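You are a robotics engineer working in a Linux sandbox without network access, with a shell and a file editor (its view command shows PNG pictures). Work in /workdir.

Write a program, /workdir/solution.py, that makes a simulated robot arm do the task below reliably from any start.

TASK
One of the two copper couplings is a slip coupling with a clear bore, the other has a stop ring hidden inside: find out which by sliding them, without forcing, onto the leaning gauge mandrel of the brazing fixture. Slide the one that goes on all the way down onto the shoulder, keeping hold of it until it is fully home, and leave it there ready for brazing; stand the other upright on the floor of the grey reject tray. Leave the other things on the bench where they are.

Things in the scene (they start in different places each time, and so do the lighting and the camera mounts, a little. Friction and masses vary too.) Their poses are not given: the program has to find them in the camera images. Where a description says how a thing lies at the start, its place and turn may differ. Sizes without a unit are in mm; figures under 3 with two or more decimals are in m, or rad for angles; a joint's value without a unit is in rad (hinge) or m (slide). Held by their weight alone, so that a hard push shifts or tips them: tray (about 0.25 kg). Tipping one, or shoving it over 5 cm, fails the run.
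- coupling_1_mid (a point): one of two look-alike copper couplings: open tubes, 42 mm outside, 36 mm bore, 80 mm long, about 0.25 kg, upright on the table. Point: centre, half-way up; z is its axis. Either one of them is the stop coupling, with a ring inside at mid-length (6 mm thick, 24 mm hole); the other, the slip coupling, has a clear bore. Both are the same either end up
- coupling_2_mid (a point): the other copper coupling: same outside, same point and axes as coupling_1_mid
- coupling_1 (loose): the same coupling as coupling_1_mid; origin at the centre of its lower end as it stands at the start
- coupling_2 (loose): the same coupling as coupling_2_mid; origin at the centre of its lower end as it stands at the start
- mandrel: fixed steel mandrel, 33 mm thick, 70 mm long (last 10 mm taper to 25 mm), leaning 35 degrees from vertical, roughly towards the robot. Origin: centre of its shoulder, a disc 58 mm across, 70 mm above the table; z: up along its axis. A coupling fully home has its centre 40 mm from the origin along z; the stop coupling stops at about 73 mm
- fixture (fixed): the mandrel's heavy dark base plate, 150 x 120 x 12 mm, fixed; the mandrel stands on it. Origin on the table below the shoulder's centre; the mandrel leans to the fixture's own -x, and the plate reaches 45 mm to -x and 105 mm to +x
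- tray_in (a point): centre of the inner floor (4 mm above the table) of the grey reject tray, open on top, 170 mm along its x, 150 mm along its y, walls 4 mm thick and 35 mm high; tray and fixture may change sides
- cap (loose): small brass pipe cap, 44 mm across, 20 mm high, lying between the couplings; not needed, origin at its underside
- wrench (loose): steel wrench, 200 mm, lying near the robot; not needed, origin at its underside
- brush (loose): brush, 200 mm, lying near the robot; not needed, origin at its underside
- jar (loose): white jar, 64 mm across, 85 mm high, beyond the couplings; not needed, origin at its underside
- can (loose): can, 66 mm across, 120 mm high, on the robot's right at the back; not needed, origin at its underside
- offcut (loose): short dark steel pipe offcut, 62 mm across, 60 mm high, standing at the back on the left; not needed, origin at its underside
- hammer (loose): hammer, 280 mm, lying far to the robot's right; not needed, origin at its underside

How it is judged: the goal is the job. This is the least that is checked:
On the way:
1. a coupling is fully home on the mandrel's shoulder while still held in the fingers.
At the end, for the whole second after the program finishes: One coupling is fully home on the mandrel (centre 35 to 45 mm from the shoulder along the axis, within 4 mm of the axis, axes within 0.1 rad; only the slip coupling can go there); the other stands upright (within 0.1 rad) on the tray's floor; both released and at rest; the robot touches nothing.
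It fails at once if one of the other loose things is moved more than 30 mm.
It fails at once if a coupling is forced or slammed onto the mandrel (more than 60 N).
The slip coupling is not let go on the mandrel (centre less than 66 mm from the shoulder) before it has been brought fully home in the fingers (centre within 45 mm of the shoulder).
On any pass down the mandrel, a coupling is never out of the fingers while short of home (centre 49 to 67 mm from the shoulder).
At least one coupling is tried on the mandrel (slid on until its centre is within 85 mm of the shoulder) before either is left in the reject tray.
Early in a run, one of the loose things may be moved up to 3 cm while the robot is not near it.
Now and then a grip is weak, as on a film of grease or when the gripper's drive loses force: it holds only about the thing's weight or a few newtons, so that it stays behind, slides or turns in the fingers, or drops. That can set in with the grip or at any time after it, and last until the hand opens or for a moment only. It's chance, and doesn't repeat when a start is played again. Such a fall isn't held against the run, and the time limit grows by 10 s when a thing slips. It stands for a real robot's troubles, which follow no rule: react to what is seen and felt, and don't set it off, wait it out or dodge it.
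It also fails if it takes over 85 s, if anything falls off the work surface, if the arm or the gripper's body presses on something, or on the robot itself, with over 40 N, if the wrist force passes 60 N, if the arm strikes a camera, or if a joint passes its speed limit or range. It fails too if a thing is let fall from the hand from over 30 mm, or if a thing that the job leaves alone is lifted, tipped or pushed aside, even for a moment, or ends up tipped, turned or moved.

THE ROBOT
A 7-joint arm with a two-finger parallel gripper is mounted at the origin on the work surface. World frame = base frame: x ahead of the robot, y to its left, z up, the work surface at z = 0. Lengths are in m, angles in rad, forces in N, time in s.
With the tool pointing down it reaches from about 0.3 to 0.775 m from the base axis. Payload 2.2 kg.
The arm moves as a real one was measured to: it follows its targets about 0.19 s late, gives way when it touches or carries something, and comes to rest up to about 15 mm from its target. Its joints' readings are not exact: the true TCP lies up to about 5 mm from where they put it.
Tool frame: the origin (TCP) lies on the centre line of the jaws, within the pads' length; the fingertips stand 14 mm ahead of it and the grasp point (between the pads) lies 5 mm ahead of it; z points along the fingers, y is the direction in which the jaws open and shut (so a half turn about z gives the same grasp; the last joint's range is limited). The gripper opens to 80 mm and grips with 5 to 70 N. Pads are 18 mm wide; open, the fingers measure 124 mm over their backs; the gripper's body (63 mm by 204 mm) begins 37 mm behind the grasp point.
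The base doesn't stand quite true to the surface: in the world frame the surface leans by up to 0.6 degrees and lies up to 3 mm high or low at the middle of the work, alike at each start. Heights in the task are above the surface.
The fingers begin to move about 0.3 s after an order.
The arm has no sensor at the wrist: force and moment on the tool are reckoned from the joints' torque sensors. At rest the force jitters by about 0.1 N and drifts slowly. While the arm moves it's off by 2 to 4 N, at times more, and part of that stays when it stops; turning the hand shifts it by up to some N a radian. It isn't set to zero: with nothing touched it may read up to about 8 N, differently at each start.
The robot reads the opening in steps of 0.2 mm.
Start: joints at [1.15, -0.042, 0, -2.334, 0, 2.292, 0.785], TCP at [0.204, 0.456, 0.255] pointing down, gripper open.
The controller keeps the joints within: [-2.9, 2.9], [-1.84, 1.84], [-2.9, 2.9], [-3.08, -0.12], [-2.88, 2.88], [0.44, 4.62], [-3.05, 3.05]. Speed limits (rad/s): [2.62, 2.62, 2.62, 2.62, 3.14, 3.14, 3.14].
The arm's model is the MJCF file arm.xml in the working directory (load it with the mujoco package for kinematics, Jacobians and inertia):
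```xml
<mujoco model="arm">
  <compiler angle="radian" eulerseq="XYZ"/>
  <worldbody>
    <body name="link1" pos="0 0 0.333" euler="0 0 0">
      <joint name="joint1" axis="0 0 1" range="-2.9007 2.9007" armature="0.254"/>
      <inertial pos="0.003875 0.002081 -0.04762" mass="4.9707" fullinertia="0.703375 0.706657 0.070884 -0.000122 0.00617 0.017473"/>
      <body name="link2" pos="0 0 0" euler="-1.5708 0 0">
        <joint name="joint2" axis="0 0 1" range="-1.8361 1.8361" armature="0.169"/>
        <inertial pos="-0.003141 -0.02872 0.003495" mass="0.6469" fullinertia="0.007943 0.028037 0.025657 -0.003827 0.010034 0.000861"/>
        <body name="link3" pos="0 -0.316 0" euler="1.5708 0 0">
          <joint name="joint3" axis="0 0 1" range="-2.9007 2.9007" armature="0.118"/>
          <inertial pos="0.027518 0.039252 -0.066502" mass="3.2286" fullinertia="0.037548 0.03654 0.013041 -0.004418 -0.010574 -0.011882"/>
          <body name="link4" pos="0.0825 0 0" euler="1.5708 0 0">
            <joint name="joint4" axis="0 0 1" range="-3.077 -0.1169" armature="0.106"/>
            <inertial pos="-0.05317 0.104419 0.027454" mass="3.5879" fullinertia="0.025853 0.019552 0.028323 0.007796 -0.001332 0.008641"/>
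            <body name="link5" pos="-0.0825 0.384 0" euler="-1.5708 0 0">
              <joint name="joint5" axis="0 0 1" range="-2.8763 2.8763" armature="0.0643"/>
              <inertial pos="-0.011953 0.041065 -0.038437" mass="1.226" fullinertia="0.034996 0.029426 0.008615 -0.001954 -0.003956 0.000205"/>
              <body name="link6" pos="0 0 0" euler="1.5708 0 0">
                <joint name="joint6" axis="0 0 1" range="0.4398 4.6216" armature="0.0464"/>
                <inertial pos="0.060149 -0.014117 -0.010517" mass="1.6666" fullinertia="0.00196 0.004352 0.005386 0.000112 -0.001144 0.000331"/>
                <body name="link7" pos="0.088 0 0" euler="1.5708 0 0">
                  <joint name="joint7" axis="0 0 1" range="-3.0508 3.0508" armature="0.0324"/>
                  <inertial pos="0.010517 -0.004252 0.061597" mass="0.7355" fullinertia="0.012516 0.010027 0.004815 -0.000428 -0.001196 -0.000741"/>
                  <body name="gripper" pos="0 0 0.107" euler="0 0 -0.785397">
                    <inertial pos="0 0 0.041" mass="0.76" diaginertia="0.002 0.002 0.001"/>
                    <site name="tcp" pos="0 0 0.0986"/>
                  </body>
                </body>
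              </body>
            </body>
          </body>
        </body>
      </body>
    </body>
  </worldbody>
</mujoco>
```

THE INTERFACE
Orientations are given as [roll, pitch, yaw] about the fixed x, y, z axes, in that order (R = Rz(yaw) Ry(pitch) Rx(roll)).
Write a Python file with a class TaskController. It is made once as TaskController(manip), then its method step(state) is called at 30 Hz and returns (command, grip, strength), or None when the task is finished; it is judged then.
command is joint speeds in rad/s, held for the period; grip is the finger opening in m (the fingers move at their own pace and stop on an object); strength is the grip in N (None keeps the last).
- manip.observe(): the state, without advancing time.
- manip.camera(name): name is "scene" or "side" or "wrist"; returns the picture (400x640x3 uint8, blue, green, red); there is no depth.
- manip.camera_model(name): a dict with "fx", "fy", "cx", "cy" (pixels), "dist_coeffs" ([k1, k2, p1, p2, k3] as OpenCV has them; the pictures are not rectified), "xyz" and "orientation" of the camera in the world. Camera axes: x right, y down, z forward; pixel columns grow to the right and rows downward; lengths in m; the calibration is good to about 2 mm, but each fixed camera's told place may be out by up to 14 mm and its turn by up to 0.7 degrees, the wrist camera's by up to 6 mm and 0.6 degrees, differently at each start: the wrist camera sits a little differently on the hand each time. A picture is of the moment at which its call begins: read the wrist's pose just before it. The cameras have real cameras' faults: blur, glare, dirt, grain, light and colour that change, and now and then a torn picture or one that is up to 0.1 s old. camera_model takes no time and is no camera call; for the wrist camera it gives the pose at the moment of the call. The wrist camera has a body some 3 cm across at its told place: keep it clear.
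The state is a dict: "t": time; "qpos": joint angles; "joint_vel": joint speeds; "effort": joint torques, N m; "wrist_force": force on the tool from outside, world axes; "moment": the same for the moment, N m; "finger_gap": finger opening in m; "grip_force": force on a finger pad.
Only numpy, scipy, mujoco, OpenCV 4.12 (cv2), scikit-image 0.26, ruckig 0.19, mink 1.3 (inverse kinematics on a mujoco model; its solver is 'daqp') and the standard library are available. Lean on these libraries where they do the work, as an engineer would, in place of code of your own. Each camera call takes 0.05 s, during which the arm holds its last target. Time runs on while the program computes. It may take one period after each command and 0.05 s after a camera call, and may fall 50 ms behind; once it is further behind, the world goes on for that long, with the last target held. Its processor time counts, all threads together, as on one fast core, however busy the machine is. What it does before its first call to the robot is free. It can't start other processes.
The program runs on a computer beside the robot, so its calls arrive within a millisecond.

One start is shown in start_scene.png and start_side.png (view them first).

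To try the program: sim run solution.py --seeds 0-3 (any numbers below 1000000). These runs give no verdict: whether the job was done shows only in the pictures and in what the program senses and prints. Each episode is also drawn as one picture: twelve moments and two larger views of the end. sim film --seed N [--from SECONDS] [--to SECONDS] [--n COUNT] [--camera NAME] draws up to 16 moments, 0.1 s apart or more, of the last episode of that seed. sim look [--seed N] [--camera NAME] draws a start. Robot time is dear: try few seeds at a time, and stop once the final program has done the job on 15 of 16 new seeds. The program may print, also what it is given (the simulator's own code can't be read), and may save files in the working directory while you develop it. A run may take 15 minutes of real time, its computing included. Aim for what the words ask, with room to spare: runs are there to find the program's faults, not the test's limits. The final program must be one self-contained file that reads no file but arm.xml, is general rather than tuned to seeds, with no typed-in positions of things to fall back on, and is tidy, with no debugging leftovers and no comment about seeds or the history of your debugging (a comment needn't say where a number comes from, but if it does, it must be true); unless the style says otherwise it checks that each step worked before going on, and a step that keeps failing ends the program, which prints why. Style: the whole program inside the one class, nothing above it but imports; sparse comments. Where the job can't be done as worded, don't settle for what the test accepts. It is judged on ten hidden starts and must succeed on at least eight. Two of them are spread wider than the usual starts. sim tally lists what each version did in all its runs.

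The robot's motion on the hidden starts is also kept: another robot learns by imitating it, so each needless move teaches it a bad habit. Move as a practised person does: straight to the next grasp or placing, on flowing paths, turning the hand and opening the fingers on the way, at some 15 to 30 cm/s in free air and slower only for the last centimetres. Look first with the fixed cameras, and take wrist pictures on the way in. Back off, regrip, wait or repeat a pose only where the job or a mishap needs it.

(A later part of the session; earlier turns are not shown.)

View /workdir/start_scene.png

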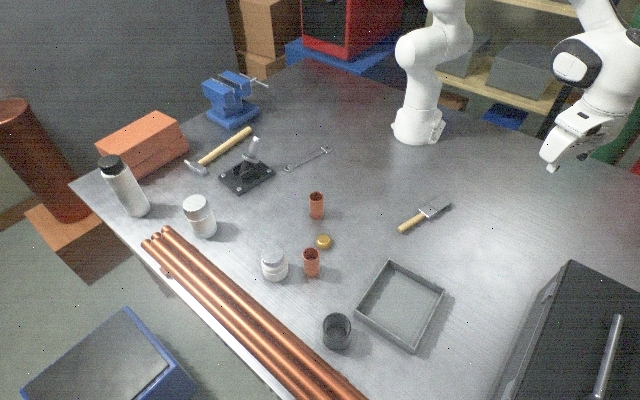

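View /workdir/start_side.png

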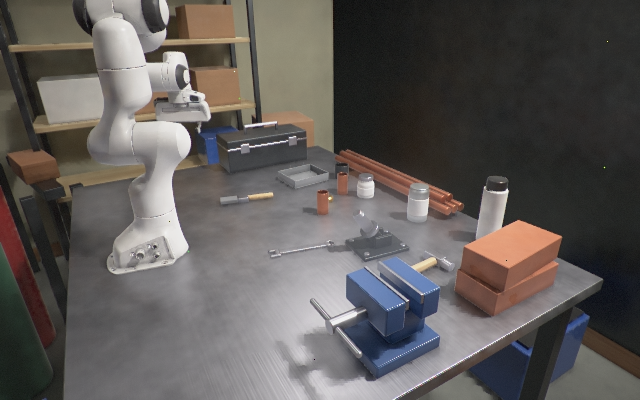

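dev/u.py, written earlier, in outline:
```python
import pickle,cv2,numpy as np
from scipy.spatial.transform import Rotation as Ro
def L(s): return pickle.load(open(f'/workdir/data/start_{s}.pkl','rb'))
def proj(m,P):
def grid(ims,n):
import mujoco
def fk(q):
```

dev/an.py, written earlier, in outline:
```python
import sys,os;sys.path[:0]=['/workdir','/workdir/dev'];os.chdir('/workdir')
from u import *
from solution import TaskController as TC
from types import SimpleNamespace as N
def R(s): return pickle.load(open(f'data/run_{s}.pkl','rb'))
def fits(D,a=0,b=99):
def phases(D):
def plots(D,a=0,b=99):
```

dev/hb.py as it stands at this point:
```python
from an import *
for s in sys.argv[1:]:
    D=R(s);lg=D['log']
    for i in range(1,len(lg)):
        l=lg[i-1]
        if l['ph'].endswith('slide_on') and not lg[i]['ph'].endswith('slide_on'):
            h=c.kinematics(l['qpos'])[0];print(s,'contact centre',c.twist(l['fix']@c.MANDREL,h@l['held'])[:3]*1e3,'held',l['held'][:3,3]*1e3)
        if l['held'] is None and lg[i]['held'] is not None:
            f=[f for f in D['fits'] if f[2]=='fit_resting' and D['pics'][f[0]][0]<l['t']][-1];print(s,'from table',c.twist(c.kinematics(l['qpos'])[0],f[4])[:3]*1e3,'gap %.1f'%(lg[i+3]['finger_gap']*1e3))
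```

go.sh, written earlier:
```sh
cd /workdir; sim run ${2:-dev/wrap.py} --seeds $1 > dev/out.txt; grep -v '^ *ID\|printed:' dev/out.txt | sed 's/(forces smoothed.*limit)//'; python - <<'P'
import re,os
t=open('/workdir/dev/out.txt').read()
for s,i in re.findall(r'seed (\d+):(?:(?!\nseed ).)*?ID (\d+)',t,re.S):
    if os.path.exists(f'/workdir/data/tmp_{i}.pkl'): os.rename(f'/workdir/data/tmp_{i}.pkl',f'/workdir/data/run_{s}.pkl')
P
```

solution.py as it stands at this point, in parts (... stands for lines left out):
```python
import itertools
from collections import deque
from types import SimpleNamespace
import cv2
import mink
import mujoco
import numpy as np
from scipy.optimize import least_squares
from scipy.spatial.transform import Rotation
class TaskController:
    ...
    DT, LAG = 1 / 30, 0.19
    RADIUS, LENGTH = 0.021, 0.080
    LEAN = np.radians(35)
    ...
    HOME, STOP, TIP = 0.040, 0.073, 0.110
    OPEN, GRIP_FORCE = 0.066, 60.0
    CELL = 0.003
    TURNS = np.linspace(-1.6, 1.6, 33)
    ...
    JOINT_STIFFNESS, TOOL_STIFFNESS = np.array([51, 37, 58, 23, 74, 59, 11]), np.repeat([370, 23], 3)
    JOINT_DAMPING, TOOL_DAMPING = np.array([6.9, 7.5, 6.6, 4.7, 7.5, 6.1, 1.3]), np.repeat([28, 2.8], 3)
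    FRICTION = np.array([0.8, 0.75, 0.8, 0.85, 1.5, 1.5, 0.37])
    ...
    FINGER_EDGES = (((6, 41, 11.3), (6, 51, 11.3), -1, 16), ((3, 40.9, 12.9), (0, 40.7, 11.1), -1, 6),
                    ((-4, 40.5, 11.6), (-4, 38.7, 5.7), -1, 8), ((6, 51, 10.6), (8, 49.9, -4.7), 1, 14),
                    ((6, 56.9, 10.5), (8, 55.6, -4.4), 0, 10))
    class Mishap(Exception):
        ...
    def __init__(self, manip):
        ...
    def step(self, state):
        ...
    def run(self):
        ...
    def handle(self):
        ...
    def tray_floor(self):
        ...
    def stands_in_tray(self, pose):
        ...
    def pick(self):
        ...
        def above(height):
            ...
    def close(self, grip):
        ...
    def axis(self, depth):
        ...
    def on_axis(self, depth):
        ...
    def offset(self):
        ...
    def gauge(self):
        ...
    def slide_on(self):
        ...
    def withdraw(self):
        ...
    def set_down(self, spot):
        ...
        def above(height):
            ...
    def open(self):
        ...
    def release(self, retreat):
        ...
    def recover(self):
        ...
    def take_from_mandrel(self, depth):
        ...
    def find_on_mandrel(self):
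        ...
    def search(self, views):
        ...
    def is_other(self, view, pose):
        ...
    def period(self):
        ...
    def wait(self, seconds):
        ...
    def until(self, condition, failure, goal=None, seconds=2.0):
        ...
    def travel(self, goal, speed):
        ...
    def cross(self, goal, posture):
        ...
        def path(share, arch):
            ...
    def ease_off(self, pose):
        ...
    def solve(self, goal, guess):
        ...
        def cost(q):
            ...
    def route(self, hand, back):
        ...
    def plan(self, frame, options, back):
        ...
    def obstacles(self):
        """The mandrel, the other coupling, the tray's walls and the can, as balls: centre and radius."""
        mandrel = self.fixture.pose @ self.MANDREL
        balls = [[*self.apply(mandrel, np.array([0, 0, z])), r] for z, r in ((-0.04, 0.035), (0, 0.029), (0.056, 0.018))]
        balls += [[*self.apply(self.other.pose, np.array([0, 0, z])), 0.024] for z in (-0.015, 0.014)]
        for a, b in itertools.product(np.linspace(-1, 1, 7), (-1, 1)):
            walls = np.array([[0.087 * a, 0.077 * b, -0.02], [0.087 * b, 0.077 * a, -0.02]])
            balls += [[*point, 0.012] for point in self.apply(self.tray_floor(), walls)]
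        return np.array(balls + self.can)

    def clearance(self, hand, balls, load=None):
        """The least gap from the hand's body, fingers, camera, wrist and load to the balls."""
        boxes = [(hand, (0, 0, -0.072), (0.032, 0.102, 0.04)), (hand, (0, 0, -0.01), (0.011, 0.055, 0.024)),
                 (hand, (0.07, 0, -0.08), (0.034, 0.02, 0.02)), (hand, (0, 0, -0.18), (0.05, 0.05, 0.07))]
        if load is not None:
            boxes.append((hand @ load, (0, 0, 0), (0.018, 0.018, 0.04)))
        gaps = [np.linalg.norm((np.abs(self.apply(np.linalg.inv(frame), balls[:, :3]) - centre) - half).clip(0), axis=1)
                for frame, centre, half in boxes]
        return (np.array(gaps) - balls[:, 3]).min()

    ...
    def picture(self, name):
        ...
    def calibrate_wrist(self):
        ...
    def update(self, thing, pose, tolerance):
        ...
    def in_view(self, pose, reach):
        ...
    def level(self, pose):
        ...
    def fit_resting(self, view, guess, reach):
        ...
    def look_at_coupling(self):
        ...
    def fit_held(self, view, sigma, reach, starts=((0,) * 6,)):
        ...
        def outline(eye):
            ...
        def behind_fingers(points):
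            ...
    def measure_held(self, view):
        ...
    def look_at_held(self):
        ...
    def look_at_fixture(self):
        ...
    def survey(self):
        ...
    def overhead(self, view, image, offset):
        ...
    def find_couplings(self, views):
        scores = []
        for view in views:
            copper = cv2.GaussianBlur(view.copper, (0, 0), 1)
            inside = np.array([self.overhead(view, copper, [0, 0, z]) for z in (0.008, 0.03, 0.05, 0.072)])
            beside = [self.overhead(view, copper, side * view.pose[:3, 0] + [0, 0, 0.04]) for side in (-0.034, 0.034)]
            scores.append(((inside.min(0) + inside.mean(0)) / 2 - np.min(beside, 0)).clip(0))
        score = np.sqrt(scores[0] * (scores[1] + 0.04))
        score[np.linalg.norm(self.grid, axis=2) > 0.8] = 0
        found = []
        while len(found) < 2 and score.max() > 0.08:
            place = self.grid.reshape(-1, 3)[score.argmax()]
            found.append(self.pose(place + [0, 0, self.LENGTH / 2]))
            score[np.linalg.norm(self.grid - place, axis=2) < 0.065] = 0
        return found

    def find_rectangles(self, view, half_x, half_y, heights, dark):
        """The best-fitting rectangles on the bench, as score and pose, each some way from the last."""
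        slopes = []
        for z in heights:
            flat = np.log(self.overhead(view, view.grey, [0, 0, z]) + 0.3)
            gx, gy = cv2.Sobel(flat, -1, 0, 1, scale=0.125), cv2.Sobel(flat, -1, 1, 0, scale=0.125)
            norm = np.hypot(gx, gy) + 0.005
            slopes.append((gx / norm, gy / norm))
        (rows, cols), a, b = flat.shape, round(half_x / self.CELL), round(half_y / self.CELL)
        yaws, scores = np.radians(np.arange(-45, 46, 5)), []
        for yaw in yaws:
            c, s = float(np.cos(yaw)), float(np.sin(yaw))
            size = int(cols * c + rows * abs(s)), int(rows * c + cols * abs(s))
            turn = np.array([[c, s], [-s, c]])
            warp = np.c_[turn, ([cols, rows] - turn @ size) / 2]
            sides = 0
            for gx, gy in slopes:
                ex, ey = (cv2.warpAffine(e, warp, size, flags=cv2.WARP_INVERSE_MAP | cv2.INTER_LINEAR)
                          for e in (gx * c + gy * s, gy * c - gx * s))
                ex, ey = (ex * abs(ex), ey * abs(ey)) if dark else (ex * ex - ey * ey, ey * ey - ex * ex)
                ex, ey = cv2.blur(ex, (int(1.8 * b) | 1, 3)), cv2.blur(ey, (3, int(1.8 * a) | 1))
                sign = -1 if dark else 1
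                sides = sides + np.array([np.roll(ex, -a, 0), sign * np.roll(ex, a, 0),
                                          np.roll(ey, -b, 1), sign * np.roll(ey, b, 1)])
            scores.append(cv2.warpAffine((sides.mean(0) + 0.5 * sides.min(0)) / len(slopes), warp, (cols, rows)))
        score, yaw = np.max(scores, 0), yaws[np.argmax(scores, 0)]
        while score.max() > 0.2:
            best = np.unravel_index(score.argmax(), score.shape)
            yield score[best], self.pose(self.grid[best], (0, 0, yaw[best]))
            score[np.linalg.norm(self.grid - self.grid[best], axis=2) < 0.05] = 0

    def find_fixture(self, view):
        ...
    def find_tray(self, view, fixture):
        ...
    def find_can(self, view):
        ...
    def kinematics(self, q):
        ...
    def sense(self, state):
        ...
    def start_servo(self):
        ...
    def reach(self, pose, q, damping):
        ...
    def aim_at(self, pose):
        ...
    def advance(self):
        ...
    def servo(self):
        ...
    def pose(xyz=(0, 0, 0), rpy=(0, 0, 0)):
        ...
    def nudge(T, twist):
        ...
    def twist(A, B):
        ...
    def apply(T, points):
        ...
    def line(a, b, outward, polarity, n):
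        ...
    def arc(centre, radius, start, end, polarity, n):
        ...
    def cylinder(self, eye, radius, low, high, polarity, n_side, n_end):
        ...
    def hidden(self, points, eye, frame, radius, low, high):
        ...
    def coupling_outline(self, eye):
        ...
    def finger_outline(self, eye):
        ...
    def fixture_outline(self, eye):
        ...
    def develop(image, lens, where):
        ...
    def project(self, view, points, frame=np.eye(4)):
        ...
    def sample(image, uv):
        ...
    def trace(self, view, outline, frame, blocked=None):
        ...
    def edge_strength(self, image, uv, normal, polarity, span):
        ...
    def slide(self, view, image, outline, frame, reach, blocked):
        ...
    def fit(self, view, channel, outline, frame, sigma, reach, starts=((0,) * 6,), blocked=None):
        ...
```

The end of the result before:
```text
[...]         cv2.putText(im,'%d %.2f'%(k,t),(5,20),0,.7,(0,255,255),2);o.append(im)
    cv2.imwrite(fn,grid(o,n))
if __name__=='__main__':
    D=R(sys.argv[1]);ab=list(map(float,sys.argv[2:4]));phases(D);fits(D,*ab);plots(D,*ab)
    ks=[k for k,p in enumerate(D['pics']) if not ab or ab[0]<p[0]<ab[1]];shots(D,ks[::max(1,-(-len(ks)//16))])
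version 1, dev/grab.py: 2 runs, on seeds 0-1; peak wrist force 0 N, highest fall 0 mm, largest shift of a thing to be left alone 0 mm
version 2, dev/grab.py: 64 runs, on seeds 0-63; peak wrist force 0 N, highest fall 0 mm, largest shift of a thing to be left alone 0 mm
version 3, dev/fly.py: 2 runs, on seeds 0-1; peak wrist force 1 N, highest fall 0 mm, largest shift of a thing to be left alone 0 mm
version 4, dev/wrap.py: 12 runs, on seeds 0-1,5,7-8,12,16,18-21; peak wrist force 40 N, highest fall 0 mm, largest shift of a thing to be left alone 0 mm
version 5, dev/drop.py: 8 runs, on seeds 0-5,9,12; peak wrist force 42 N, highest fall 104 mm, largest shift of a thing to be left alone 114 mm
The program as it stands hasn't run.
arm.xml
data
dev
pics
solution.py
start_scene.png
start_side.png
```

```bash
cd /workdir && cat -n solution.py | sed -n 900,1000p; awk 'length>120{print FILENAME": "FNR}' solution.py; cat dev/drop.py dev/cases.txt
```

View /workdir/start_scene.png

```text
   900	    def slide(self, view, image, outline, frame, reach, blocked):
   901	        """Best score and image shift of an outline, searched over the given reach in pixels."""
   902	        _, uv, normal, polarity = self.trace(view, outline, frame, blocked)
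   903	        score, shift = -1.0, np.zeros(2)
   904	        for radius, stride in ((reach, 3), (3, 1)) if len(uv) >= 25 else ():
   905	            steps = np.arange(-(radius // stride), radius // stride + 1) * stride
   906	            shifts = shift + np.stack(np.meshgrid(steps, steps), -1).reshape(-1, 2)
   907	            k = np.s_[::max(1, len(uv) * len(shifts) // 60000)]
   908	            edge = self.edge_strength(image, uv[k, None] + shifts, normal[k], polarity[k], stride + 0.5)
   909	            scores = (edge / (np.abs(edge) + 0.1)).mean(0)
   910	            score, shift = scores.max(), shifts[scores.argmax()]
   911	        return score, shift
   912	
   913	    def fit(self, view, channel, outline, frame, sigma, reach, starts=((0,) * 6,), blocked=None):
   914	        """Fit an outline to the picture's edges; returns its pose and the share of it that was seen."""
   915	        image, sigma = getattr(view, channel), np.array(sigma)
   916	        slides = [self.slide(view, image, outline, self.nudge(frame, x), reach, blocked) for x in starts]
   917	        best = np.argmax([score for score, _ in slides])
   918	        x, shift = np.array(starts[best], float), slides[best][1]
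   919	        for window in (0, 10, 6, 4, 3, 3):
   920	            current = self.nudge(frame, x)
   921	            points, uv, normal, polarity = self.trace(view, outline, current, blocked)
   922	            if len(points) < 25:
   923	                return frame, 0.0
   924	            moves = np.concatenate([np.eye(3)[:, None] + 0 * points, np.cross(np.eye(3)[:, None], points)])
   925	            J = ((self.project(view, points + 1e-5 * moves, current) - uv) * normal).sum(-1).T * 1e5
   926	            if window:
   927	                offsets = np.arange(-window, window + 0.1, 0.5)
   928	                edge = self.edge_strength(image, uv[:, None] + offsets[:, None] * normal[:, None], normal, polarity, 1)
   929	                best = (edge * (1 - 0.3 * (offsets / window) ** 2)).argmax(1)
   930	                peak = edge[np.arange(len(edge)), best].clip(0)
   931	                mass = (edge - 0.6 * peak[:, None]).clip(0) * (np.abs(offsets - offsets[best, None]) < 2.1)
   932	                residual = mass @ offsets / (mass.sum(1) + 1e-9)
   933	                weight = peak ** 2 / (peak ** 2 + 0.03 ** 2)
   934	            else:
   935	                residual, weight = normal @ shift, np.ones(len(points))
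   936	            robust, tolerance = weight, max(window / 4, 0.8)
   937	            for _ in range(4 if window else 1):
   938	                H = J.T * robust @ J / 4 + np.diag(sigma ** -2.0)
   939	                dx = np.linalg.solve(H, J.T @ (robust * residual) / 4 - x / sigma ** 2)
   940	                error = residual - J @ dx
   941	                robust = weight / (1 + (error / tolerance) ** 2) ** 2
   942	            x, seen = x + dx, (np.abs(error) < 1.5) & (weight > 0.3)
   943	        return self.nudge(frame, x), seen.mean()
solution.py: 479
import sys,pickle,numpy as np,cv2,traceback,time
sys.path.insert(0,'/workdir')
import importlib.util
sp=importlib.util.spec_from_file_location('sol','/workdir/solution.py');S=importlib.util.module_from_spec(sp);sp.loader.exec_module(S)
class Spy:
    def __init__(s,m): s.m=m;s.last=None
    def __getattr__(s,k): return getattr(s.m,k)
    def camera(s,n): s.last=s.m.camera(n);return s.last
class TaskController(S.TaskController):
    def __init__(s,m):
        super().__init__(Spy(m));s.log=[];s.pics=[];s.fits=[];s.id=None
    def picture(s,n):
        v=super().picture(n);v.k=len(s.pics);s.pics.append((s.now-.05,n,s.manip.last,v.lens,v.pose,v.hand));return v
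    def fit(s,view,ch,ol,fr,*a,**k):
        r=super().fit(view,ch,ol,fr,*a,**k);s.fits.append((view.k,ol.__name__,sys._getframe(1).f_code.co_name,fr,r[0],r[1]));return r
    def stack(s):
        g=s.job;o=[]
        while g is not None and hasattr(g,'gi_code'): o.append(g.gi_code.co_name);g=g.gi_yieldfrom
        return '/'.join(x for x in o[1:] if x not in('period','handle'))
    def step(s,st):
        if s.id is None: s.id='%06d'%(int(abs(s.manip.camera_model('scene')['xyz'][1])*1e8)%1000000);print('ID',s.id)
        try: r=super().step(st)
        except Exception: print(traceback.format_exc());r=None
        if r is not None:
            r=s.tamper(r)
            s.log.append(dict(st,q_ref=s.q_ref,cmd=r[0],open=r[1],held=s.held,firm=s.firm,ph=s.stack(),fix=s.fixture.pose,now=s.now))
        if r is None or st['t']>84: pickle.dump(dict(log=s.log,pics=s.pics,fits=s.fits),open('/workdir/data/tmp_%s.pkl'%s.id,'wb'))
        return r
    def tamper(s,r): return r
    t0=None
    def tamper(s,r):
        ph,delay=s.case()
        if s.t0 is None and s.stack().startswith(ph) and s.held is not None: s.t0=s.now+delay;print('inject',ph,round(s.t0,1))
        if s.t0 is not None and s.t0<s.now<s.t0+.25: return r[0],.05,r[2]
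        return r
    def case(s):
        if not hasattr(s,'cs'):
            y=s.manip.camera_model('scene')['xyz']
            k=[k for k in range(24) if np.allclose(pickle.load(open(f'/workdir/data/start_{k}.pkl','rb'))['scene_m']['xyz'],y)][0]
            s.cs=eval(open('/workdir/dev/cases.txt').read())[k]
        return s.cs
{2:('gauge/cross',1.0),3:('gauge/cross',0.7),4:('set_down/cross',0.4),9:('set_down/cross',.9)}
```

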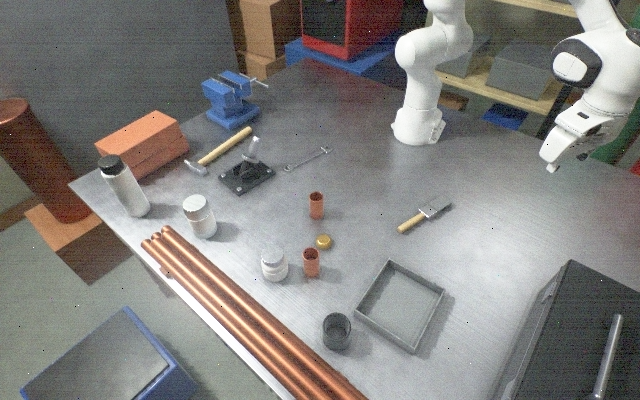

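```bash
cd /workdir/dev && cat > pk.py <<'E'
import sys,os,io,contextlib;sys.path.insert(0,'/workdir');os.chdir('/workdir')
from u import *
src=open('solution.py').read().replace("len(found) < 2 and score.max() > 0.08","len(found) < 3 and score.max() > 0.0").replace("            found.append(","            self.sc.append(score.max());found.append(")
exec(src);TC=TaskController
class M:
    def __init__(s,d): s.d=d;s.k=0
    def observe(s): return s.d['st']
    def camera_model(s,n): return s.d[n+'_m']
    def camera(s,n): return s.d[n][s.k]
o=[]
for s in range(64):
    d=L(s);m=M(d);c=TC(m)
    for m.k in range(min(len(d['scene']),len(d['side']))):
        c.sc=[];f=c.find_couplings([c.picture('scene'),c.picture('side')])
        o.append((c.sc[2]/c.sc[1],s,m.k,np.round(c.sc,2),[p[:2,3].round(2) for p in f],d['scene_m']['xyz']))
print(len(o),np.min([x[3][1] for x in o]),np.max([x[3][2] for x in o]))
for x in sorted(o,key=lambda x:-x[0])[:12]: print(round(x[0],2),*x[1:4],*x[4],np.round(x[5],2))
E
python pk.py
cat > pl.py <<'E'
from an import *
import io,contextlib
class M:
    def __init__(s,d): s.d=d
    def observe(s): return s.d['st']
    def camera_model(s,n): return s.d[n+'_m']
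    def camera(s,n): return s.d[n][0]
np.set_printoptions(precision=2)
for s in range(64):
    d=L(s);c=TC(M(d));c.sense(d['st']);c.survey();c.start_servo();r=[]
    for c.coupling,c.other in (c.couplings,c.couplings[::-1]):
        p=c.coupling.pose;yaw=np.arctan2(p[1,3],p[0,3]);home=c.fixture.pose@c.MANDREL@c.pose((0,0,.04));sp=c.tray_floor();y2=np.arctan2(sp[1,3],sp[0,3])
        op=lambda y:[(0.3*abs(t),c.pose(rpy=(0,0,y+t))@c.GRIP) for t in c.TURNS]
        for fr,y,back in((c.level(p),yaw,[0,0,.11]),(home,0,home[:3,2]*.11),(c.pose(sp[:3,3],(0,0,y2)),0,[0,0,.1])):
            try:
                g,q=c.plan(fr,op(y),back);r.append((c.clearance(fr@g,c.obstacles())*1e3,c.twist(c.pose(rpy=(0,0,y)),g@np.linalg.inv(c.GRIP))[5]))
            except RuntimeError: r.append((-99,0))
    r=np.array(r)
    if r[:,0].min()<17 or abs(r[:,1]).max()>.5: print(s,r[:,0].round(),r[:,1])
E
python pl.py
```

```text
128 0.15 0.23
0.91 63 1 [0.32 0.26 0.23] [ 0.63 -0.  ] [ 0.54 -0.11] [ 0.58 -0.05] [1.01 0.41 0.76]
0.9 29 0 [0.19 0.15 0.13] [ 0.71 -0.05] [ 0.59 -0.06] [ 0.3  -0.52] [1.04 0.39 0.78]
0.88 63 0 [0.29 0.26 0.23] [ 0.62 -0.  ] [ 0.54 -0.11] [ 0.58 -0.05] [1.01 0.41 0.76]
0.88 29 1 [0.2  0.15 0.13] [ 0.71 -0.05] [ 0.59 -0.06] [ 0.3  -0.52] [1.04 0.39 0.78]
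0.82 31 1 [0.27 0.25 0.21] [0.48 0.02] [ 0.64 -0.07] [ 0.28 -0.53] [1.01 0.39 0.78]
0.81 31 0 [0.27 0.25 0.2 ] [0.48 0.02] [ 0.64 -0.07] [ 0.28 -0.53] [1.01 0.39 0.78]
0.79 42 0 [0.34 0.2  0.16] [0.56 0.04] [0.67 0.04] [0.69 0.1 ] [1.01 0.39 0.77]
0.74 1 1 [0.29 0.28 0.21] [0.51 0.1 ] [ 0.67 -0.08] [ 0.3  -0.53] [1.01 0.38 0.75]
0.73 62 0 [0.32 0.26 0.19] [ 0.45 -0.07] [0.7  0.04] [ 0.28 -0.54] [1.03 0.4  0.77]
0.73 4 1 [0.32 0.31 0.22] [0.65 0.11] [0.48 0.03] [ 0.29 -0.52] [1.02 0.42 0.78]
0.73 1 0 [0.3  0.28 0.21] [0.5 0.1] [ 0.67 -0.08] [ 0.3  -0.52] [1.01 0.38 0.75]
0.72 44 0 [0.28 0.19 0.14] [ 0.56 -0.11] [0.69 0.11] [ 0.3  -0.52] [1.03 0.41 0.77]
0 [ 79. -99.  25.  35. -99.  25.] [ 0.  0.  0. -0.  0.  0.]
1 [ 46. -99.  30.  82. -99.  30.] [ 0.  0.  0. -0.  0.  0.]
2 [101. -99.  26.  83. -99.  26.] [0. 0. 0. 0. 0. 0.]
3 [ 21. -99.  26.  16. -99.  26.] [ 0.  0.  0. -0.  0.  0.]
4 [ 81. -99.  27. 121. -99.  27.] [-0.  0.  0.  0.  0.  0.]
5 [108. -99.  29.  20. -99.  29.] [-0.   0.   0.  -0.1  0.   0. ]
6 [ 98. -99.  27.  55. -99.  27.] [0. 0. 0. 0. 0. 0.]
7 [ 19. -99.  30. 141. -99.  30.] [-0.2  0.   0.  -0.   0.   0. ]
8 [ 53. -99.  27.  19. -99.  27.] [ 0.   0.   0.  -0.8  0.   0. ]
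9 [ 48. -99.  27.  78. -99.  27.] [ 0.  0.  0. -0.  0.  0.]
10 [118. -99.  30.  48. -99.  30.] [ 0.  0.  0. -0.  0.  0.]
11 [ 20. -99.  32.  23. -99.  32.] [ 0.  0.  0. -0.  0.  0.]
12 [ 53. -99.  27.  65. -99.  27.] [ 0.  0.  0. -0.  0.  0.]
13 [ 55. -99.  35.  91. -99.  35.] [-0.  0.  0. -0.  0.  0.]
14 [ 76. -99.  27.  89. -99.  27.] [-0.  0.  0.  0.  0.  0.]
15 [102. -99.  28.  40. -99.  28.] [ 0.  0.  0. -0.  0.  0.]
16 [ 21. -99.  26.  21. -99.  26.] [-0.2  0.   0.  -0.1  0.   0. ]
17 [ 56. -99.  30.  44. -99.  30.] [-0.  0.  0. -0.  0.  0.]
18 [ 60. -99.  30.  28. -99.  30.] [ 0.   0.   0.  -0.4  0.   0. ]
19 [ 20. -99.  19.  20. -99.  19.] [0.3 0.  0.  0.4 0.  0. ]
20 [141. -99.  31.  17. -99.  31.] [-0.   0.   0.  -0.2  0.   0. ]
21 [ 20. -99.  26.  20. -99.  26.] [-0.5  0.   0.  -1.2  0.   0. ]
22 [ 95. -99.  31.  84. -99.  31.] [-0.  0.  0.  0.  0.  0.]
23 [ 48. -99.  26.  41. -99.  26.] [0. 0. 0. 0. 0. 0.]
24 [ 72. -99.  26.  42. -99.  26.] [0. 0. 0. 0. 0. 0.]
25 [ 77. -99.  29.  21. -99.  29.] [-0.   0.   0.  -0.7  0.   0. ]
26 [ 19. -99.  27.  39. -99.  27.] [0.3 0.  0.  0.  0.  0. ]
27 [ 66. -99.  30.  91. -99.  30.] [-0.  0.  0.  0.  0.  0.]
28 [ 72. -99.  26.  49. -99.  26.] [ 0.  0.  0. -0.  0.  0.]
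29 [ 49. -99.  27.  70. -99.  27.] [-0.  0.  0.  0.  0.  0.]
30 [ 27. -99.  27.  20. -99.  27.] [ 0.   0.   0.  -0.7  0.   0. ]
31 [ 90. -99.  29.  57. -99.  29.] [ 0.  0.  0. -0.  0.  0.]
32 [ 25. -99.  30.  22. -99.  30.] [ 0.5  0.   0.  -0.   0.   0. ]
33 [ 19. -99.  27.  19. -99.  27.] [0.1 0.  0.  0.2 0.  0. ]
34 [ 46. -99.  30.  69. -99.  30.] [0. 0. 0. 0. 0. 0.]
35 [ 51. -99.  26.  25. -99.  26.] [-0.  0.  0. -0.  0.  0.]
36 [ 84. -99.  26.  20. -99.  26.] [-0.   0.  -0.1 -0.7  0.  -0.1]
37 [ 71. -99.  30. 115. -99.  30.] [ 0.  0.  0. -0.  0.  0.]
38 [ 21. -99.  30.  43. -99.  30.] [ 0.  0.  0. -0.  0.  0.]
39 [ 71. -99.  30.  64. -99.  30.] [-0.  0.  0.  0.  0.  0.]
40 [ 47. -99.  27.  23. -99.  27.] [ 0.   0.   0.  -0.8  0.   0. ]
41 [ 21. -99.  22.  21. -99.  22.] [ 0.   0.  -0.2 -0.   0.  -0.2]
42 [ 31. -99.  29.  24. -99.  29.] [0. 0. 0. 0. 0. 0.]
43 [ 21. -99.  28.  49. -99.  28.] [-0.2  0.   0.  -0.   0.   0. ]
44 [127. -99.  29.  70. -99.  29.] [-0.  0.  0.  0.  0.  0.]
45 [ 29. -99.  29.  45. -99.  29.] [0. 0. 0. 0. 0. 0.]
46 [ 52. -99.  23.  57. -99.  23.] [ 0.   0.  -0.3 -0.   0.  -0.3]
47 [ 20. -99.  29.  74. -99.  29.] [-0.  0.  0. -0.  0.  0.]
48 [ 63. -99.  30.  85. -99.  30.] [-0.  0.  0.  0.  0.  0.]
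49 [ 19. -99.  29.  91. -99.  29.] [-0.7  0.   0.   0.   0.   0. ]
50 [ 39. -99.  28.  64. -99.  28.] [0. 0. 0. 0. 0. 0.]
51 [ 56. -99.  27.  91. -99.  27.] [0. 0. 0. 0. 0. 0.]
52 [ 49. -99.  29.  45. -99.  29.] [0. 0. 0. 0. 0. 0.]
53 [ 42. -99.  27.  46. -99.  27.] [0. 0. 0. 0. 0. 0.]
54 [ 19. -99.  26.  24. -99.  26.] [-0.  0.  0.  0.  0.  0.]
55 [ 67. -99.  27.  67. -99.  27.] [-0.  0.  0.  0.  0.  0.]
56 [ 38. -99.  29.  94. -99.  29.] [0. 0. 0. 0. 0. 0.]
57 [ 77. -99.  30.  21. -99.  30.] [-0.   0.   0.   0.7  0.   0. ]
58 [ 52. -99.  32.  25. -99.  32.] [ 0.   0.   0.  -0.1  0.   0. ]
59 [ 62. -99.  26. 102. -99.  26.] [-0.  0.  0.  0.  0.  0.]
60 [ 43. -99.  27.  69. -99.  27.] [0. 0. 0. 0. 0. 0.]
61 [131. -99.  31.  21. -99.  31.] [ 0.   0.   0.  -0.4  0.   0. ]
62 [107. -99.  27. 148. -99.  27.] [0. 0. 0. 0. 0. 0.]
63 [ 42. -99.  29.  30. -99.  29.] [ 0.  0.  0. -0.  0.  0.]
```

```bash
cd /workdir && python - <<'E'
s=open('solution.py').read()
s=s.replace("""        boxes = [(hand, (0, 0, -0.072), (0.032, 0.102, 0.04)), (hand, (0, 0, -0.01), (0.011, 0.055, 0.024)),
                 (hand, (0.07, 0, -0.08), (0.034, 0.02, 0.02)), (hand, (0, 0, -0.18), (0.05, 0.05, 0.07))]
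""","""        boxes = [(hand, (0, 0, -0.072), (0.032, 0.102, 0.04)), (hand, (0.07, 0, -0.08), (0.034, 0.02, 0.02)),
                 (hand, (0, 0, -0.18), (0.05, 0.05, 0.07))]
        boxes += [(hand, (0, y, -0.01), (0.011, 0.011, 0.024)) for y in (-0.044, 0.044)]
""")
s=s.replace("""        balls = [[*self.apply(mandrel, np.array([0, 0, z])), r] for z, r in ((-0.04, 0.035), (0, 0.029), (0.056, 0.018))]
""","""        balls = [[*self.apply(mandrel, np.array([0, 0, z])), radius]
                 for z, radius in ((-0.04, 0.035), (0, 0.029), (0.056, 0.018))]
""")
open('solution.py','w').write(s)
E
cd dev; sed -i 's/r\[:,0\].min()<17/r[:,0].min()<14/' pl.py; python pl.py; python mc.py | tail -22
cat > pk2.py <<'E'
import sys,os,io,contextlib;sys.path.insert(0,'/workdir');os.chdir('/workdir')
from u import *
src=open('solution.py').read().replace("len(found) < 2 and score.max() > 0.08","len(found) < 4 and score.max() > 0.0").replace("            found.append(","            self.sc.append(score.max());found.append(")
exec(src);TC=TaskController
class M:
    def __init__(s,d): s.d=d;s.k=0
    def observe(s): return s.d['st']
    def camera_model(s,n): return s.d[n+'_m']
    def camera(s,n): return s.d[n][s.k]
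o=[]
for s in range(64):
    d=L(s);m=M(d);c=TC(m)
    for m.k in range(2):
        c.sc=[];V=[c.picture('scene'),c.picture('side')];f=c.find_couplings(V)
        se=np.array([[c.fit(v,'copper',c.coupling_outline,p,[.02,.02,.004,.004,.004,1e-4],6)[1] for p in f] for v in V])
        o.append((s,m.k,np.array(c.sc),se))
for nm,g in (('score',lambda x:x[2]),('s0',lambda x:x[3][0]),('s1',lambda x:x[3][1]),('prod',lambda x:x[2]*x[3][0]),('prod2',lambda x:x[2]*x[3].mean(0)),('prod3',lambda x:x[2]*x[3].prod(0))):
    r=sorted([(g(x)[2:].max()/(g(x)[:2].min()+1e-6),x[0]) for x in o])[::-1];print(nm,[(round(float(a),2),b) for a,b in r[:8]],min(g(x)[:2].min() for x in o))
E
python pk2.py
```

```text
8 [53. 15. 27. 19. 15. 27.] [ 0.   0.4  0.  -0.8  0.4  0. ]
21 [20. 15. 26. 20. 15. 26.] [-0.5  0.2  0.  -1.2  0.2  0. ]
25 [77. 15. 29. 21. 15. 29.] [-0.   0.   0.  -0.7  0.   0. ]
30 [27. 15. 27. 20. 15. 27.] [ 0.   0.2  0.  -0.7  0.2  0. ]
32 [25. 15. 30. 22. 15. 30.] [ 0.5  0.2  0.  -0.   0.2  0. ]
36 [84. 15. 26. 20. 15. 26.] [-0.   0.  -0.1 -0.7  0.  -0.1]
40 [47. 15. 27. 23. 15. 27.] [ 0.   0.   0.  -0.8  0.   0. ]
49 [19. 15. 29. 91. 15. 29.] [-0.7  0.   0.   0.   0.   0. ]
57 [77. 15. 30. 21. 15. 30.] [-0.   0.1  0.   0.7  0.1  0. ]
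[0.6  1.06 1.17 0.33 2.4  0.03] [0.47 0.19 0.34] [ 0.88  0.3  -0.55 -2.78 -0.26  3.67  1.09]
[0.51 0.27 0.99 0.39 1.13 0.03] [0.63 0.14 0.27] [ 0.16  0.46 -0.05 -2.35 -0.37  3.43  1.04]
[0.45 1.17 1.19 0.53 2.5  0.03] [0.47 0.13 0.13] [ 0.68  0.24 -0.33 -2.85  0.1   3.66  0.92]
[0.44 1.09 1.18 0.45 1.63 0.03] [0.48 0.13 0.18] [ 0.67  0.27 -0.36 -2.78 -0.01  3.64  0.96]

[0.82 1.35 1.19 0.66 1.8  0.04] [ 0.44 -0.19 -0.36] [-1.13  0.28  0.73 -2.89  0.2   3.72  0.46]
[0.69 1.17 1.2  0.37 1.57 0.03] [0.48 0.16 0.3 ] [ 0.96  0.31 -0.66 -2.84 -0.26  3.73  1.12]
[0.45 1.17 1.19 0.53 2.5  0.03] [0.47 0.13 0.13] [ 0.68  0.24 -0.33 -2.85  0.1   3.66  0.92]
[0.44 1.09 1.18 0.45 1.63 0.03] [0.48 0.13 0.18] [ 0.67  0.27 -0.36 -2.78 -0.01  3.64  0.96]
[0.6  1.06 1.17 0.33 2.4  0.03] [0.47 0.19 0.34] [ 0.88  0.3  -0.55 -2.78 -0.26  3.67  1.09]
[0.22 0.85 1.22 0.23 1.73 0.02] [ 0.5  -0.14 -0.15] [-0.26  0.23  0.02 -2.37  2.62  3.06 -1.92]

[0.82 1.35 1.19 0.66 1.8  0.04] [ 0.44 -0.19 -0.36] [-1.13  0.28  0.73 -2.89  0.2   3.72  0.46]
[0.45 1.17 1.19 0.53 2.5  0.03] [0.47 0.13 0.13] [ 0.68  0.24 -0.33 -2.85  0.1   3.66  0.92]
[0.44 1.09 1.18 0.45 1.63 0.03] [0.48 0.13 0.18] [ 0.67  0.27 -0.36 -2.78 -0.01  3.64  0.96]
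[0.51 0.27 0.99 0.39 1.13 0.03] [0.63 0.14 0.27] [ 0.16  0.46 -0.05 -2.35 -0.37  3.43  1.04]
[0.69 1.17 1.2  0.37 1.57 0.03] [0.48 0.16 0.3 ] [ 0.96  0.31 -0.66 -2.84 -0.26  3.73  1.12]
[0.6  1.06 1.17 0.33 2.4  0.03] [0.47 0.19 0.34] [ 0.88  0.3  -0.55 -2.78 -0.26  3.67  1.09]

[[0.08 0.31 1.07 0.02 1.73 0.03]
 [0.17 0.66 1.21 0.18 2.17 0.03]
 [0.82 1.35 1.24 0.66 2.53 0.04]]
score [(0.91, 63), (0.9, 29), (0.88, 63), (0.88, 29), (0.82, 31), (0.81, 31), (0.79, 42), (0.74, 1)] 0.15003838
s0 [(1.71, 62), (1.67, 62), (1.3, 0), (1.25, 3), (1.25, 3), (1.18, 33), (1.15, 33), (1.09, 41)] 0.4375
s1 [(1.6, 42), (1.25, 25), (1.24, 63), (1.23, 25), (1.2, 19), (1.16, 30), (1.14, 0), (1.14, 0)] 0.5
prod [(0.72, 62), (0.72, 62), (0.63, 20), (0.63, 44), (0.57, 0), (0.56, 20), (0.54, 39), (0.53, 3)] 0.11724290996789932
prod2 [(0.65, 20), (0.62, 44), (0.62, 42), (0.61, 63), (0.61, 63), (0.59, 20), (0.54, 44), (0.54, 0)] 0.13870727345347403
prod3 [(0.66, 62), (0.66, 0), (0.65, 62), (0.63, 20), (0.6, 44), (0.55, 20), (0.49, 25), (0.49, 44)] 0.09819093709811567
```

```bash
cd /workdir && python - <<'E'
s=open('solution.py').read()
a=s.index("        found = []\n        while len(found) < 2");b=s.index("    def find_rectangles")
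s=s[:a]+'''        peaks = []
        while len(peaks) < 4 and score.max() > 0.06:
            place = self.grid.reshape(-1, 3)[score.argmax()]
            pose = self.pose(place + [0, 0, self.LENGTH / 2])
            seen = [self.fit(view, "copper", self.coupling_outline, pose, [0.02, 0.02, 0.004, 0.004, 0.004, 1e-4], 6)[1]
                    for view in views]
            peaks.append((score.max() * np.mean(seen), pose))
            score[np.linalg.norm(self.grid - place, axis=2) < 0.065] = 0
        return [pose for merit, pose in sorted(peaks, key=lambda peak: -peak[0])[:2] if merit > 0.06]

'''+s[b:]
open('solution.py','w').write(s)
E
awk 'length>120{print FILENAME": "FNR}' solution.py; bash dev/go.sh 46,29,51,49
```

```text
seed 46: ran (21.17 s, 0.29 s of it while the program computed)
  peaks : {'wrist_N': 12.96, 'joint_speed': 0.45}
    Done: the slip coupling is home and the stop coupling stands in the tray.
seed 29: ran (26.71 s, 0.36 s of it while the program computed)
  peaks : {'wrist_N': 15.76, 'joint_speed': 0.41}
    16.7 s: the coupling has left the fingers.
    Done: the slip coupling is home and the stop coupling stands in the tray.
seed 51: ran (20.54 s, 0.28 s of it while the program computed)
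  peaks : {'wrist_N': 11.95, 'joint_speed': 0.47}
    Done: the slip coupling is home and the stop coupling stands in the tray.
seed 49: ran (21.71 s, 0.31 s of it while the program computed)
  peaks : {'wrist_N': 11.85, 'joint_speed': 0.44}
    Done: the slip coupling is home and the stop coupling stands in the tray.
seed 29 drawn, picture: /workdir/pics/film_92_29.png
seed 46 drawn, picture: /workdir/pics/film_92_46.png
seed 49 drawn, picture: /workdir/pics/film_92_49.png
seed 51 drawn, picture: /workdir/pics/film_92_51.png
4 run
```

View /workdir/pics/film_92_29.png

```bash
cd /workdir/dev; python an.py 29 | head -1; python hb.py 46 29 51 49
```

View /workdir/dev/a.png

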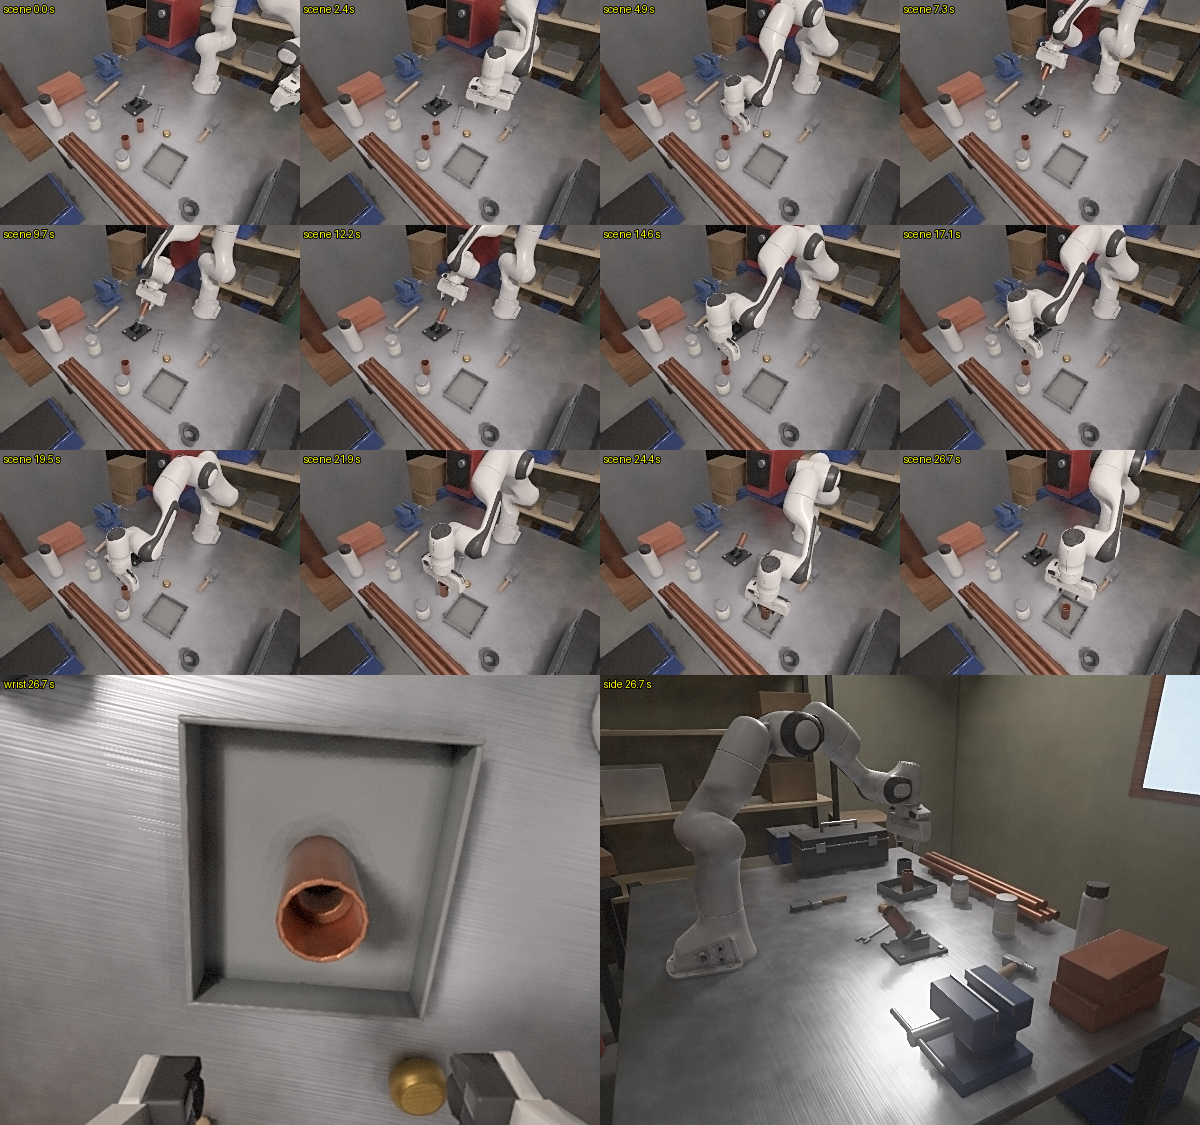

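```text
0.0 pick/cross | 2.8 pick/travel | 4.0 pick/until | 4.2 pick/close/until | 4.8 pick/travel | 5.4 gauge/cross | 7.0 gauge/travel | 7.5 gauge/until | 8.1 gauge/slide_on | 10.8 release/open/until | 11.3 release/travel | 11.8 pick/cross | 14.0 pick/travel | 15.2 pick/until | 15.5 pick/close/until | 16.1 pick/travel | 16.6 set_down/cross | 16.7 recover/open/until | 17.6 recover/travel | 17.7 recover/wait | 18.3 pick/cross | 18.5 pick/travel | 19.6 pick/until | 19.9 pick/close/until | 20.5 pick/travel | 21.1 set_down/cross | 21.9 set_down/travel | 22.5 set_down | 23.6 set_down/release/open/until | 24.1 set_down/release/travel | 24.8 wait
46 from table [-1.   0.2 23.2] gap 41.6
46 contact centre [-0.8  1.5 38.1] held [-1.2 -0.1 23. ]
46 from table [-1.  -0.2 23.4] gap 41.6
29 from table [-0.7 -0.6 24.2] gap 41.6
29 contact centre [ 0.4 -0.8 38.2] held [ 0.4  0.  22.5]
29 from table [ 0.1 -0.8 23.5] gap 41.8
29 from table [-0.9  0.1 25.3] gap 41.6
51 from table [-0.8 -0.5 22.4] gap 41.8
51 contact centre [ 0.4  0.3 38.3] held [-0.5  0.4 21.6]
51 from table [-0.7 -0.5 24.1] gap 41.8
49 from table [-1.2  0.3 22.9] gap 41.6
49 contact centre [ 1.4 -1.8 39.4] held [-0.7  0.2 21.8]
49 from table [ 0.3 -0.1 25. ] gap 42.0
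```

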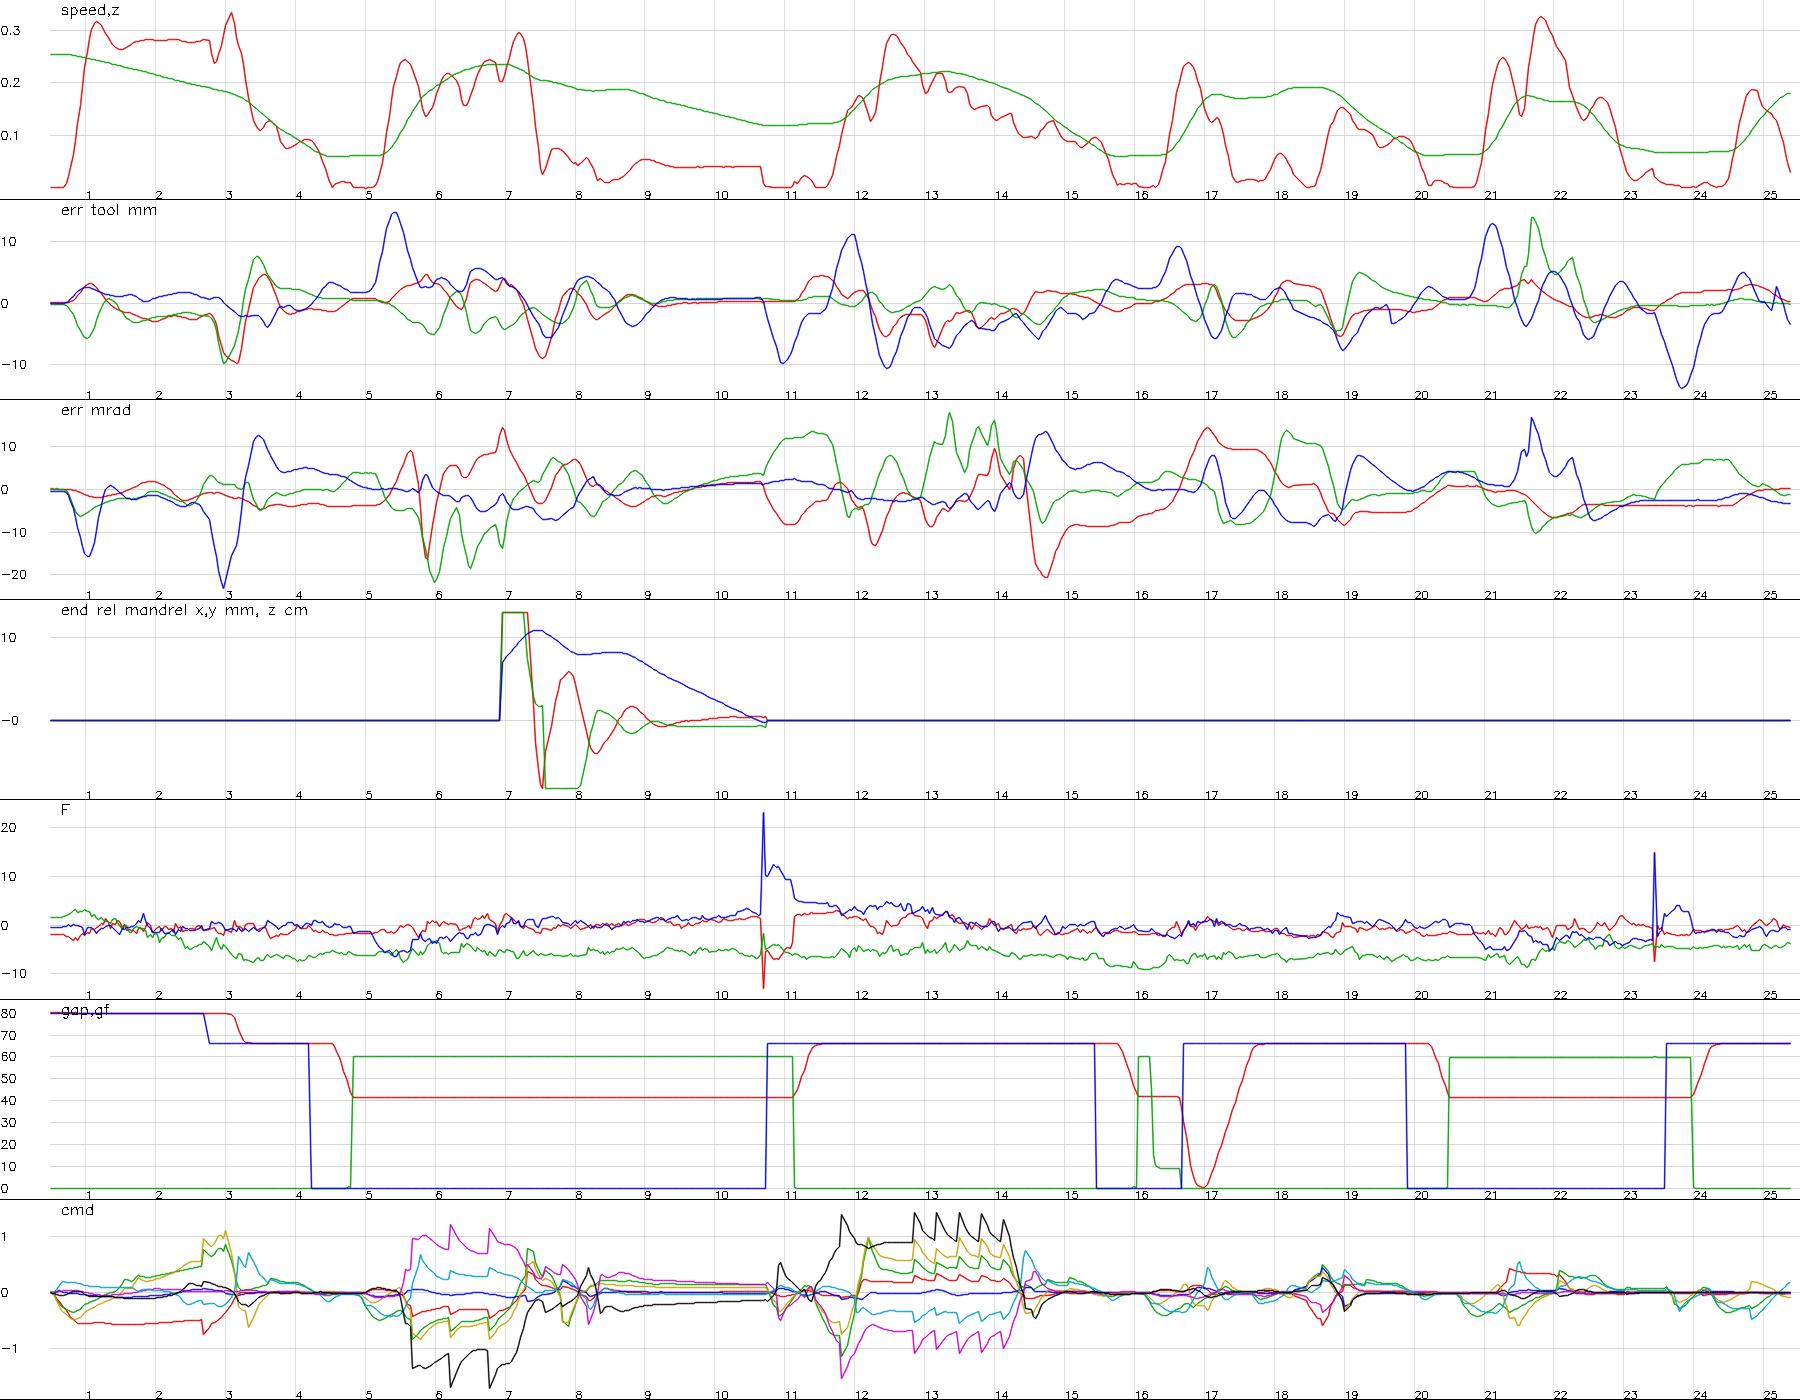

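```bash
cd /workdir/dev; python - <<'E'
from an import *
for s in (0,1,5,7,8,12,16,18,19,20,21):
    D=R(s);print(s,any('withdraw' in l['ph'] for l in D['log']))
E
cat wrap.py > weak.py; cat >> weak.py <<'E'
    on=0
    def tamper(s,r):
        if s.on==0 and 'slide_on' in s.stack() and s.offset()[2]<.1: s.on=1;print('inject',round(s.now,1))
        if s.on==1 and r[1]>.01: s.on=2
        return (r[0],r[1],5.0) if s.on==1 else r
E
```

```text
0 True
1 False
5 True
7 True
8 False
12 False
16 True
18 False
19 True
20 False
21 False
```

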